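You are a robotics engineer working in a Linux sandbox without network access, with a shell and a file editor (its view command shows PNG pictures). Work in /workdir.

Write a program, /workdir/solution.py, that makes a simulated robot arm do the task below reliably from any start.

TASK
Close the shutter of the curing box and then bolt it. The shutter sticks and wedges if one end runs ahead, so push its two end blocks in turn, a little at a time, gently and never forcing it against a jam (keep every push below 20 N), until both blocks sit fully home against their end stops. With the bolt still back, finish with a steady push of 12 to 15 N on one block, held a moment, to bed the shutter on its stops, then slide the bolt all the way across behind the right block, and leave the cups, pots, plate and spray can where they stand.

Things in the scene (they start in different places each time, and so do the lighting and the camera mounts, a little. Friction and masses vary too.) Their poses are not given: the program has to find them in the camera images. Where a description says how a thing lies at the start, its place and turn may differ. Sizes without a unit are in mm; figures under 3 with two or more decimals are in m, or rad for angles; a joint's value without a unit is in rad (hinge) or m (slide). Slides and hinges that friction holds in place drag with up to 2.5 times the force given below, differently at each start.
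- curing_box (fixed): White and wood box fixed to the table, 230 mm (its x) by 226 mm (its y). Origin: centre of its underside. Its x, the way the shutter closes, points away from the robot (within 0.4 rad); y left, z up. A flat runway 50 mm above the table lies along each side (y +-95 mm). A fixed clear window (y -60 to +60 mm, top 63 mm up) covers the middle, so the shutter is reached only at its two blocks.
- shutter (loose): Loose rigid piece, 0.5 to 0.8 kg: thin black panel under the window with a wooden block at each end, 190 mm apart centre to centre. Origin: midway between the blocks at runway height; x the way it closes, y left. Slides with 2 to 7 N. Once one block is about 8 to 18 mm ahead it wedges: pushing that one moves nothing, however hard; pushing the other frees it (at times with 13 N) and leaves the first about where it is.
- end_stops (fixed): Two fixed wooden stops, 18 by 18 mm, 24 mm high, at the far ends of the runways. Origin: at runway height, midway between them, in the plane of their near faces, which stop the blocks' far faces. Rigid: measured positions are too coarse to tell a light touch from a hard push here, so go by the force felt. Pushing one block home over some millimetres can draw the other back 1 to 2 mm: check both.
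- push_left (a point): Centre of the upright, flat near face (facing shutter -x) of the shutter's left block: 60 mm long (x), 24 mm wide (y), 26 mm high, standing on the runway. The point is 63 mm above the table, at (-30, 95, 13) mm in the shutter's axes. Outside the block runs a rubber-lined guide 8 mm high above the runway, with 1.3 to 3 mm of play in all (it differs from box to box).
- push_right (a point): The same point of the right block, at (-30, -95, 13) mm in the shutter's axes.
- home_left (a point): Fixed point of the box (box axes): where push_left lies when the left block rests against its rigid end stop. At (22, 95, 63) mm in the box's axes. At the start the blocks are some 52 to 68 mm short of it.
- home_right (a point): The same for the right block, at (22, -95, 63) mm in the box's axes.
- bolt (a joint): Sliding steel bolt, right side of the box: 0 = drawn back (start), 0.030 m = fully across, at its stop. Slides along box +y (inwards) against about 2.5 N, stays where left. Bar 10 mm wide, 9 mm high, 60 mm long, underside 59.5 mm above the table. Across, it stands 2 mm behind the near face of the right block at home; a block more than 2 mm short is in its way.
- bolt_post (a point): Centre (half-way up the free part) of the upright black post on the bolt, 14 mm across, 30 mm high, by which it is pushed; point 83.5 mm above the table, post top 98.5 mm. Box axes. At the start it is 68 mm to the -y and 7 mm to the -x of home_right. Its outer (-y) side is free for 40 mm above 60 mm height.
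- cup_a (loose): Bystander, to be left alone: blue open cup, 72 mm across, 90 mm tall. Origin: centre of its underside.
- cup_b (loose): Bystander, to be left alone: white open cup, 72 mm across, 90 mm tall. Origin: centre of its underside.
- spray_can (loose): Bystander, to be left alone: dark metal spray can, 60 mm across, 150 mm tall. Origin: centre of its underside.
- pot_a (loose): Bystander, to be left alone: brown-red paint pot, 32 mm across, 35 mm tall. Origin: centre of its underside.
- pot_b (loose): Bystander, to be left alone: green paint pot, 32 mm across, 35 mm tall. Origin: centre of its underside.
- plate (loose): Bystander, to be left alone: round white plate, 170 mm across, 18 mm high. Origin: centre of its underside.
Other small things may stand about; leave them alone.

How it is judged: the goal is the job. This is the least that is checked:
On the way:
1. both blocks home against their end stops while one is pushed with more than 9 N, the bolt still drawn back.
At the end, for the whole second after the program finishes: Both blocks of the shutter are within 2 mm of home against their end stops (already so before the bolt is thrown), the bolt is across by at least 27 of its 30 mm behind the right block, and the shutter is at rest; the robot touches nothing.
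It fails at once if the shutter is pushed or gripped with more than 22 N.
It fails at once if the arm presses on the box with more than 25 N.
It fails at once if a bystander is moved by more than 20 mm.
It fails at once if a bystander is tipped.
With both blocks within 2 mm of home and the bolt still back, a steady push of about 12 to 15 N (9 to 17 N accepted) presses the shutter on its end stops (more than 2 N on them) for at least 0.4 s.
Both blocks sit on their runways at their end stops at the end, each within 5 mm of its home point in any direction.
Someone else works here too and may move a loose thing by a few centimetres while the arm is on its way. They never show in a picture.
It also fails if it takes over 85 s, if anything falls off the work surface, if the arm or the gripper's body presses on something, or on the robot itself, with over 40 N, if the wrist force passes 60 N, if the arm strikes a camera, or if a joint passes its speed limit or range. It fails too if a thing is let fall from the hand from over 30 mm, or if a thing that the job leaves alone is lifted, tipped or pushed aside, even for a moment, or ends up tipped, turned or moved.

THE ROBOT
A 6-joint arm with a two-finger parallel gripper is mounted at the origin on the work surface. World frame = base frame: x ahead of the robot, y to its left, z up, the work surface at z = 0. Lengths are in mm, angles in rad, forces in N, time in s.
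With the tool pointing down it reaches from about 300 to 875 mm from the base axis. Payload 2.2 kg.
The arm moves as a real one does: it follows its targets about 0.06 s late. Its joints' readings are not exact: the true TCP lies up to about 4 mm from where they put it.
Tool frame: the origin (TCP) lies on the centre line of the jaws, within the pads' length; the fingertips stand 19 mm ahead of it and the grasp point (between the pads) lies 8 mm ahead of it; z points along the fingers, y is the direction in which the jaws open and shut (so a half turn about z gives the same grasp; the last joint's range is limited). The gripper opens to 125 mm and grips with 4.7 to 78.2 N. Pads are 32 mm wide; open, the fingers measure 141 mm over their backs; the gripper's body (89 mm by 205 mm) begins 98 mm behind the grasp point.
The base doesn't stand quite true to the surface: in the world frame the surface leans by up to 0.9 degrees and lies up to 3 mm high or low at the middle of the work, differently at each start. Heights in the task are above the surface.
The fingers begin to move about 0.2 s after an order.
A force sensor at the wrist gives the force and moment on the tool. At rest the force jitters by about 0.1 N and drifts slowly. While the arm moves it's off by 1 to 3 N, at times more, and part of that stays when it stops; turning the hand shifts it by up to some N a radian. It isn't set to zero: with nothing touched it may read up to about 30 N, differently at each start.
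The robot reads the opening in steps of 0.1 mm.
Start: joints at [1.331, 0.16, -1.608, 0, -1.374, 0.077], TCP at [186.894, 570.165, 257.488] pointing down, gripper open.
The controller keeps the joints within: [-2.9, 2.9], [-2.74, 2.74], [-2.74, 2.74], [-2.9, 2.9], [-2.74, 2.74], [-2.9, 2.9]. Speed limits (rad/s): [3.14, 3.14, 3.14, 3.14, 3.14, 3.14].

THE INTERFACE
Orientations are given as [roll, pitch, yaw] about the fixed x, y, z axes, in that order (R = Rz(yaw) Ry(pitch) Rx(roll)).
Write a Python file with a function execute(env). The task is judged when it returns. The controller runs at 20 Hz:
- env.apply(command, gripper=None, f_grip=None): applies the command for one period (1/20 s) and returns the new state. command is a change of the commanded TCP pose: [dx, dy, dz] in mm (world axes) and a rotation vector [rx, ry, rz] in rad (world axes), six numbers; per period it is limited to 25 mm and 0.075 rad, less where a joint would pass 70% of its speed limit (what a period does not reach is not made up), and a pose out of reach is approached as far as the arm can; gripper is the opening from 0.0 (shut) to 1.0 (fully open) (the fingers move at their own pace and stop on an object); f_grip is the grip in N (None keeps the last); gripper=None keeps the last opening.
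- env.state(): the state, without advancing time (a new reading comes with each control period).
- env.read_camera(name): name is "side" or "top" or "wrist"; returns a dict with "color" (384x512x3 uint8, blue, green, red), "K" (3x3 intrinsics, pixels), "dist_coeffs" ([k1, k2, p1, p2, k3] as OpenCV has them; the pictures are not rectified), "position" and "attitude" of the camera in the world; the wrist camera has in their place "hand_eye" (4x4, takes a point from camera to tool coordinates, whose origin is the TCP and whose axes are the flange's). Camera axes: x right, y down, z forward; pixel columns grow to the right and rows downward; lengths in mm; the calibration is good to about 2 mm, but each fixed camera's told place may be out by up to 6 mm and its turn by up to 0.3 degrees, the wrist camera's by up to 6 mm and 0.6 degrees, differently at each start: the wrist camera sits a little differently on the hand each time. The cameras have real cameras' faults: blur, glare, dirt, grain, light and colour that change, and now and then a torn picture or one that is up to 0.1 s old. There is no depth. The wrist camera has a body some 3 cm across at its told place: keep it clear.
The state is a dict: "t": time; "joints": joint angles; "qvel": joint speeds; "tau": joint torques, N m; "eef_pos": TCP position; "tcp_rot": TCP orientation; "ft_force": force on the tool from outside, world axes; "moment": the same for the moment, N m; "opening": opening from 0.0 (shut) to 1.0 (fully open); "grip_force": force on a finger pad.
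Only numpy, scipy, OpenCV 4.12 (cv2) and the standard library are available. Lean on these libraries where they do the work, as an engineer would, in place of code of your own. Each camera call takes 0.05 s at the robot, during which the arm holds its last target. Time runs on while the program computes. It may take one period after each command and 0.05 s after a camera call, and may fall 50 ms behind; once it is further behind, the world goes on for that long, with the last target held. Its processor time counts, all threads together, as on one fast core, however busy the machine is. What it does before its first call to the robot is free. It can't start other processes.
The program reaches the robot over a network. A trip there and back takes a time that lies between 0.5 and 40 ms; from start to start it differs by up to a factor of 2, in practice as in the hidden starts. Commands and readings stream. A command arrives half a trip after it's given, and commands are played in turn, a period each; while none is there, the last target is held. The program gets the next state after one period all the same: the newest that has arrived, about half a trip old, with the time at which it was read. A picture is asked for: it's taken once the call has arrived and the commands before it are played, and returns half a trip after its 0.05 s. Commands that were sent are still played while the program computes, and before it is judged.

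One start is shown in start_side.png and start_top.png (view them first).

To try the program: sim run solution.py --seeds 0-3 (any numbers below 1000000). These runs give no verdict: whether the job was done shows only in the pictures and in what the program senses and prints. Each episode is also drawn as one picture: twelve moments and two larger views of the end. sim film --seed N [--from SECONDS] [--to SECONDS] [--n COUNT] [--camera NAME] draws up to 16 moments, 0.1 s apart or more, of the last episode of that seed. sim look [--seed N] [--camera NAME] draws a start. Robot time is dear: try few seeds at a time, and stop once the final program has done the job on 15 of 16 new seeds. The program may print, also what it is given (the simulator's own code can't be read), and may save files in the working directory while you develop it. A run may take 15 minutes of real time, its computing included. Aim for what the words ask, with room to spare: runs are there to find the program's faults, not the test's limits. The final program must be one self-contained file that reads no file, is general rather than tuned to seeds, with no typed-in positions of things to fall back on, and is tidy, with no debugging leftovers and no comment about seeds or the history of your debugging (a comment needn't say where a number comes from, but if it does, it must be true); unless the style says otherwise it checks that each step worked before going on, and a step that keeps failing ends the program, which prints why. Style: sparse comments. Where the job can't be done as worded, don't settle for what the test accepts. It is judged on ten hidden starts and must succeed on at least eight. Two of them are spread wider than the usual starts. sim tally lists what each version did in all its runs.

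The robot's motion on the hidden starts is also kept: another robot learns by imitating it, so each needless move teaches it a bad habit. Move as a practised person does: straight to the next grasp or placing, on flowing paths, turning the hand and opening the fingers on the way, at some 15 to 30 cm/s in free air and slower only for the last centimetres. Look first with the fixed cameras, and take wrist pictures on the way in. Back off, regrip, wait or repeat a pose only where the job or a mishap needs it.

View /workdir/start_side.png

View /workdir/start_top.png

```bash
cd /workdir; ls -la; sim --help; python3 -V; nproc
```

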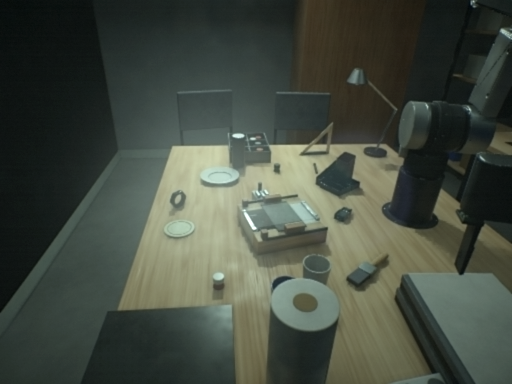

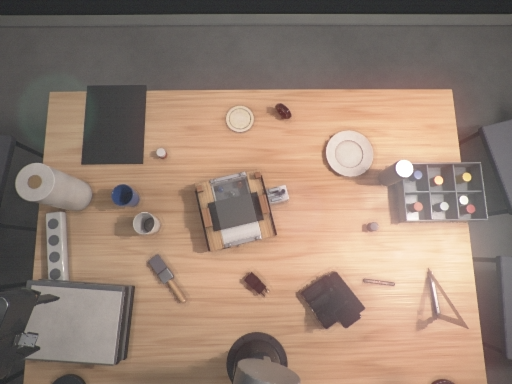

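```text
total 460
drwxr-xr-x  3 agent agent   4096 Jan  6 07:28 .
drwxr-xr-x 23 root  root    4096 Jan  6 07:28 ..
drwxr-xr-x  2 agent agent   4096 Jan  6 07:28 pics
-rw-r--r--  1 agent agent 217474 Jan  1  1970 start_side.png
-rw-r--r--  1 agent agent 236058 Jan  1  1970 start_top.png
usage: sim [-h] {run,look,film,tally} ...

positional arguments:
  {run,look,film,tally}

options:
  -h, --help            show this help message and exit
Python 3.13.15
4
```

```bash
cd /workdir; sim run --help; sim look --help; sim film --help; ls pics; python3 -c "
import cv2
for n,(x,y) in dict(top=(240,210),side=(282,220)).items():
    i=cv2.imread(f'start_{n}.png'); cv2.imwrite(f'/tmp/{n}.png',cv2.resize(i[y-60:y+60,x-60:x+60],None,fx=7,fy=7,interpolation=cv2.INTER_CUBIC))
"
```

View /tmp/top.png

View /tmp/side.png

```text
usage: sim run [-h] [--seeds SEEDS] [--film] program

positional arguments:
  program

options:
  -h, --help     show this help message and exit
  --seeds SEEDS
  --film
usage: sim look [-h] [--seed SEED] [--camera CAMERA]

options:
  -h, --help       show this help message and exit
  --seed SEED
  --camera CAMERA
usage: sim film [-h] [--seed SEED] [--from START] [--to STOP] [--n N]
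                [--camera CAMERA]

options:
  -h, --help       show this help message and exit
  --seed SEED
  --from START
  --to STOP
  --n N
  --camera CAMERA
```

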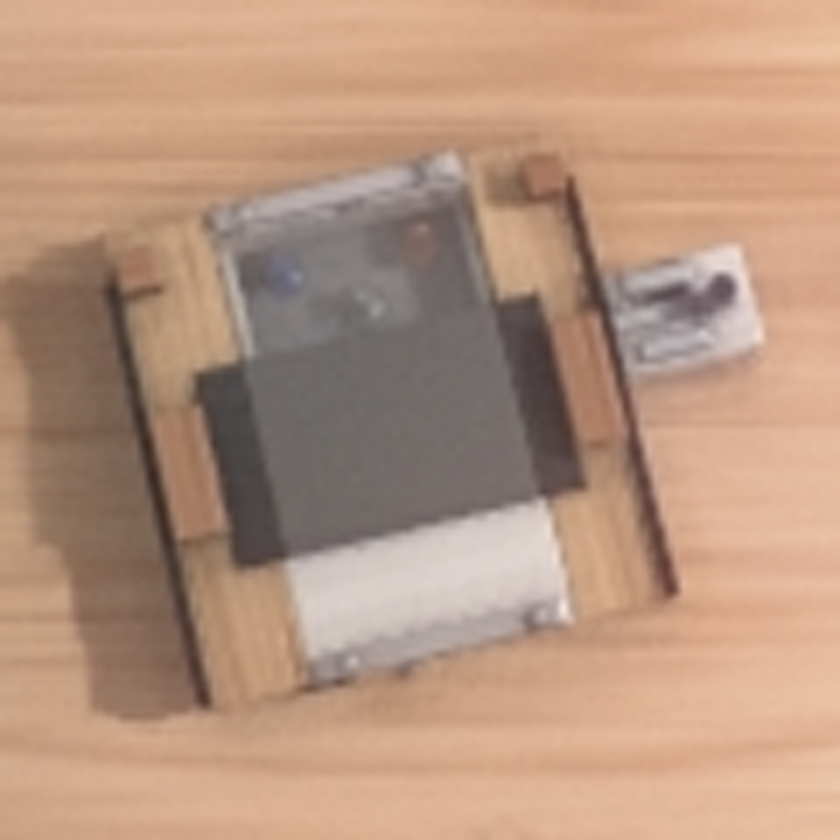

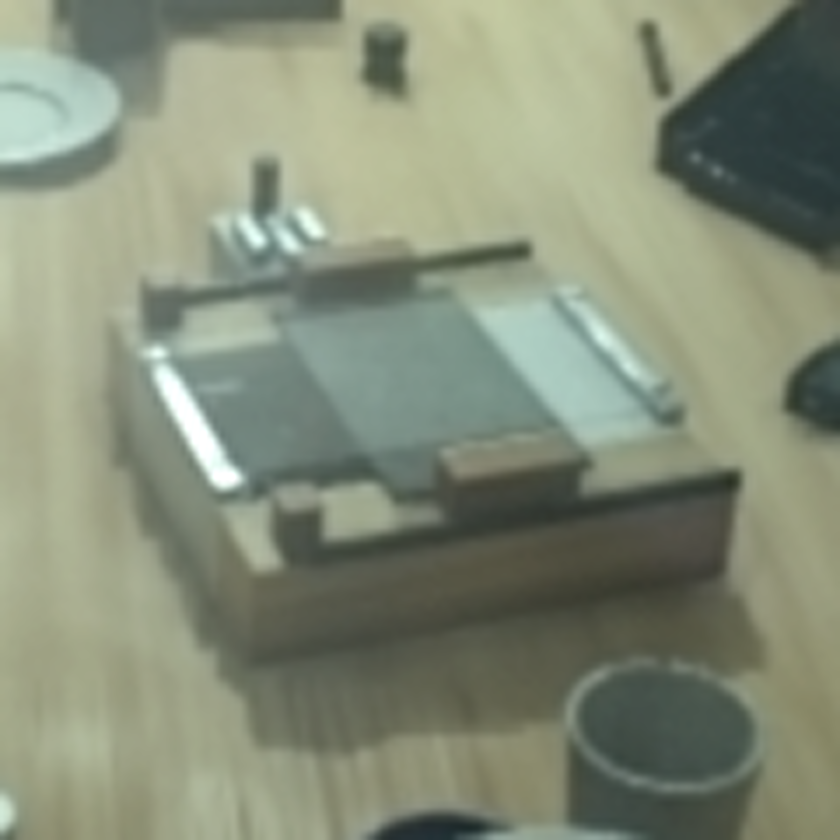

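```bash
cd /workdir; for s in 1 2 3 4 5 6 7 8 9 10 11 12; do sim look --seed $s --camera top; done; sim look --seed 1 --camera wrist; ls pics
```

```text
picture: /workdir/pics/look_1.png
picture: /workdir/pics/look_2.png
picture: /workdir/pics/look_3.png
picture: /workdir/pics/look_4.png
picture: /workdir/pics/look_5.png
picture: /workdir/pics/look_6.png
picture: /workdir/pics/look_7.png
picture: /workdir/pics/look_8.png
picture: /workdir/pics/look_9.png
picture: /workdir/pics/look_10.png
picture: /workdir/pics/look_11.png
picture: /workdir/pics/look_12.png
picture: /workdir/pics/look_13.png
look_1.png
look_10.png
look_11.png
look_12.png
look_13.png
look_2.png
look_3.png
look_4.png
look_5.png
look_6.png
look_7.png
look_8.png
look_9.png
```

```bash
cd /workdir; python3 -c "
import cv2,numpy as np
I=[cv2.imread(f'pics/look_{i}.png') for i in range(1,13)];print(I[0].shape)
cv2.imwrite('/tmp/m.png',np.vstack([np.hstack(I[i:i+3]) for i in range(0,12,3)]))"
```

View /tmp/m.png

View /workdir/pics/look_13.png

```text
(384, 512, 3)
```

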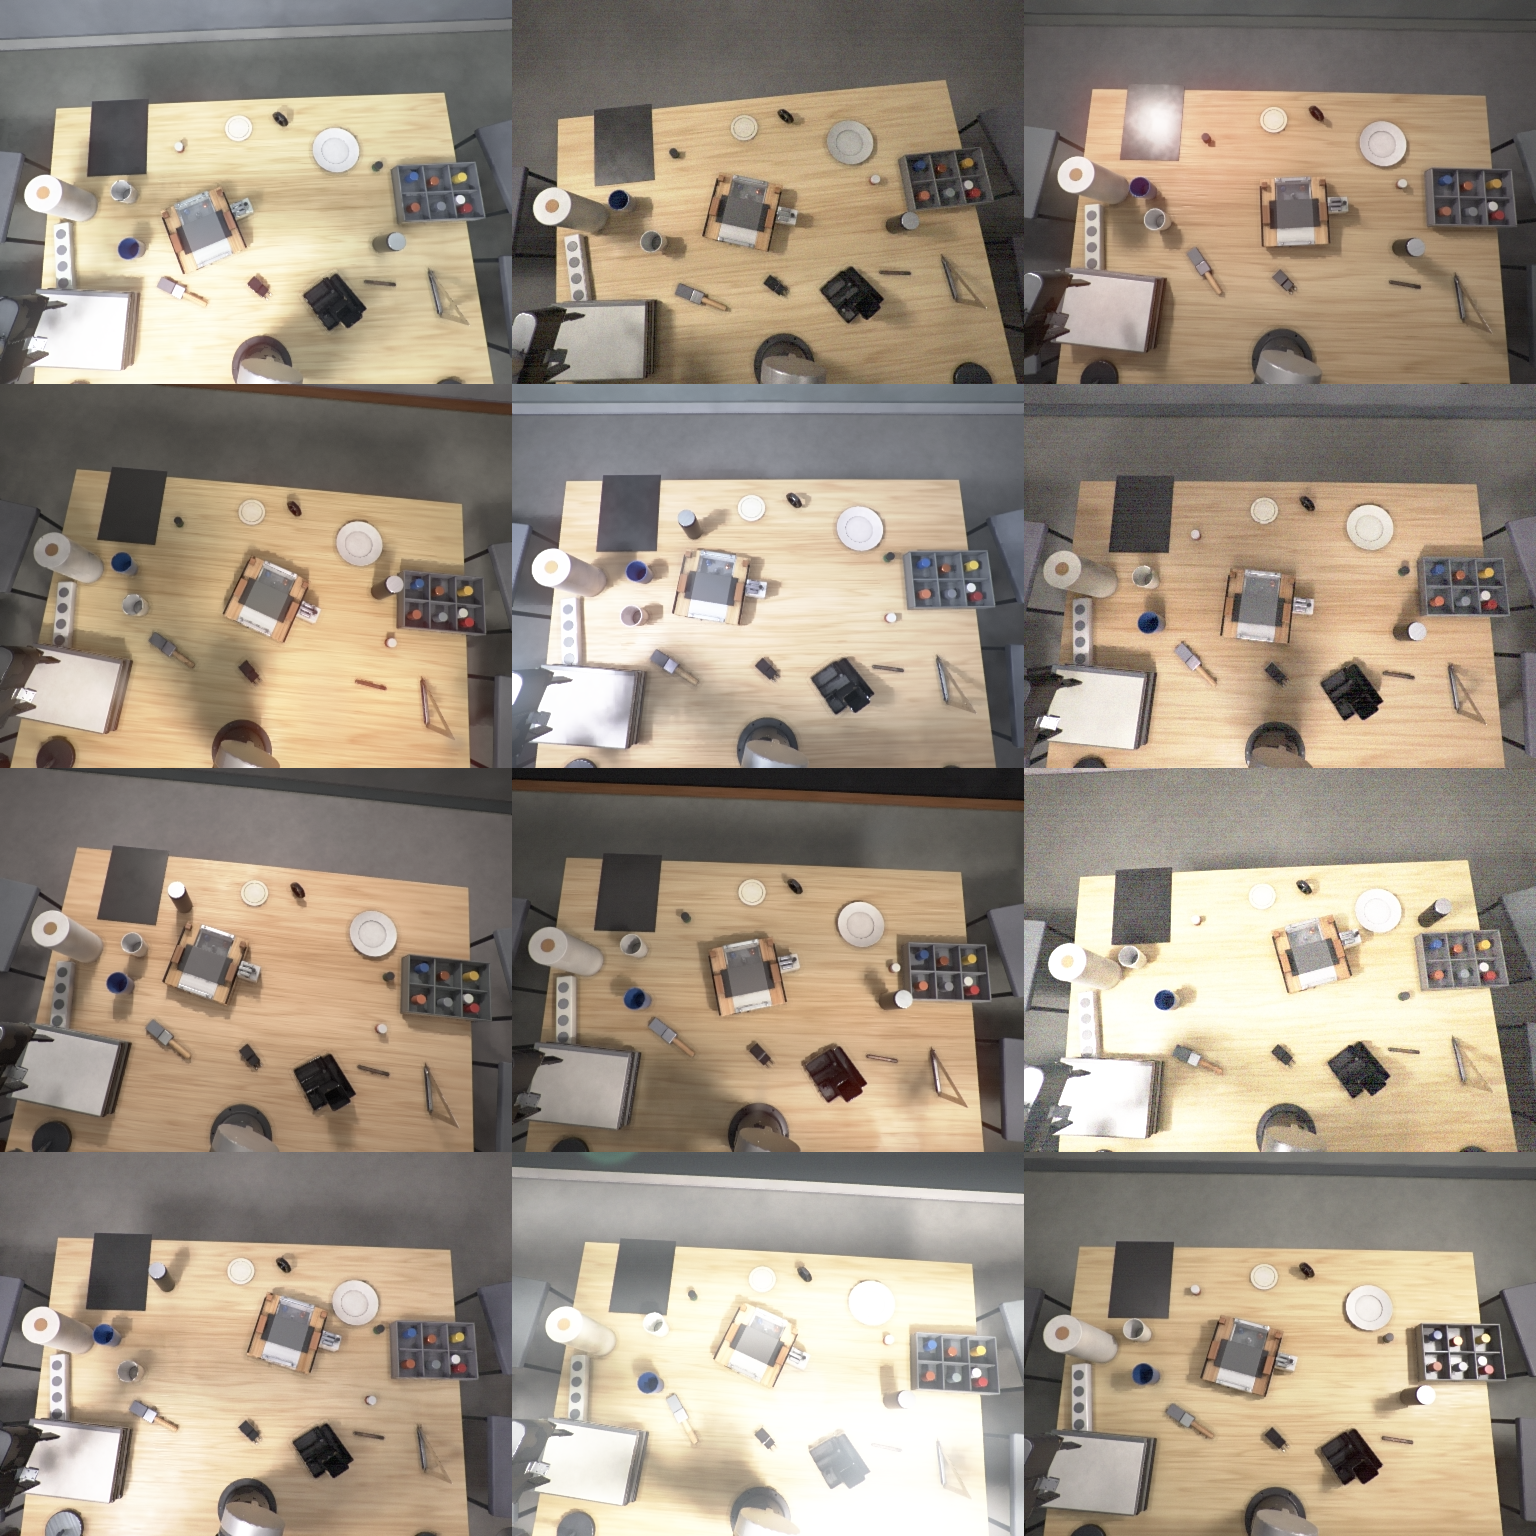

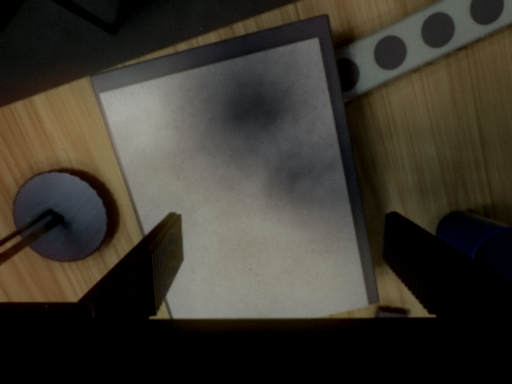

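```bash
cd /workdir; mkdir -p data; cat > grab.py <<'E'
import pickle,time,numpy as np,os
def execute(env):
    d={n:[env.read_camera(n) for _ in range(2)] for n in('top','side','wrist')}
    d['s']=env.state()
    k=len([f for f in os.listdir('data') if f.startswith('g')])
    pickle.dump(d,open(f'data/g{time.time():.3f}.pkl','wb'))
    np.set_printoptions(precision=3,suppress=True)
    for n in('top','side','wrist'): print(n,{k:v for k,v in d[n][0].items() if k!='color'})
    print(d['s'])
E
time sim run grab.py --seeds 1; ls data
```

```text
seed 1: ran (1.77 s)
  peaks (forces smoothed over 0.04 s; joint_speed as a share of its limit): {'wrist_N': 0.13, 'joint_speed': 0.0}
  printed:
    top {'K': array([[348.048,   0.   , 253.94 ],
           [  0.   , 347.568, 191.628],
           [  0.   ,   0.   ,   1.   ]]), 'dist_coeffs': array([-0.055,  0.061, -0.   ,  0.001, -0.021]), 'position': array([ 341.044,    9.15 , 1220.777]), 'attitude': array([-2.947,  0.008, -1.612])}
    side {'K': array([[338.624,   0.   , 255.5  ],
           [  0.   , 338.624, 191.5  ],
           [  0.   ,   0.   ,   1.   ]]), 'dist_coeffs': array([-0.05,  0.06,  0.  ,  0.  ,  0.  ]), 'position': array([ 688.818, 1014.253,  627.354]), 'attitude': array([-2.069,  0.007,  3.018])}
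    wrist {'K': array([[345.92,   0.  , 256.3 ],
           [  0.  , 345.76, 191.82],
           [  0.  ,   0.  ,   1.  ]]), 'dist_coeffs': array([-0.028,  0.018,  0.   ,  0.   ,  0.   ]), 'hand_eye': array([[  -0.   ,   -0.974,   -0.226,   73.218],
           [   1.   ,    0.   ,   -0.001,  -19.504],
           [   0.001,   -0.226,    0.974, -186.073],
           [   0.   ,    0.   ,    0.   ,    1.   ]])}
    {'t': 0.4667, 'joints': array([ 1.331,  0.16 , -1.618,  0.002, -1.374,  0.077]), 'qvel': array([ 0.002, -0.002,  0.001,  0.003, -0.001,  0.003]), 'tau': array([ -0.522, -44.196,  30.252,  -1.888,  -0.075,   0.   ]), 'eef_pos': array([184.735, 565.578, 251.822]), 'tcp_rot': array([-3.14 ,  0.01 ,  1.254]), 'ft_force': array([ 1.548, -9.119, -4.07 ]), 'moment': array([-0.11 ,  0.028, -0.095]), 'grip_force': 0.0, 'opening': 1.0001599488163784}
1 run
g1799220822.318.pkl

real	0m9.357s
user	0m0.053s
sys	0m0.013s
```

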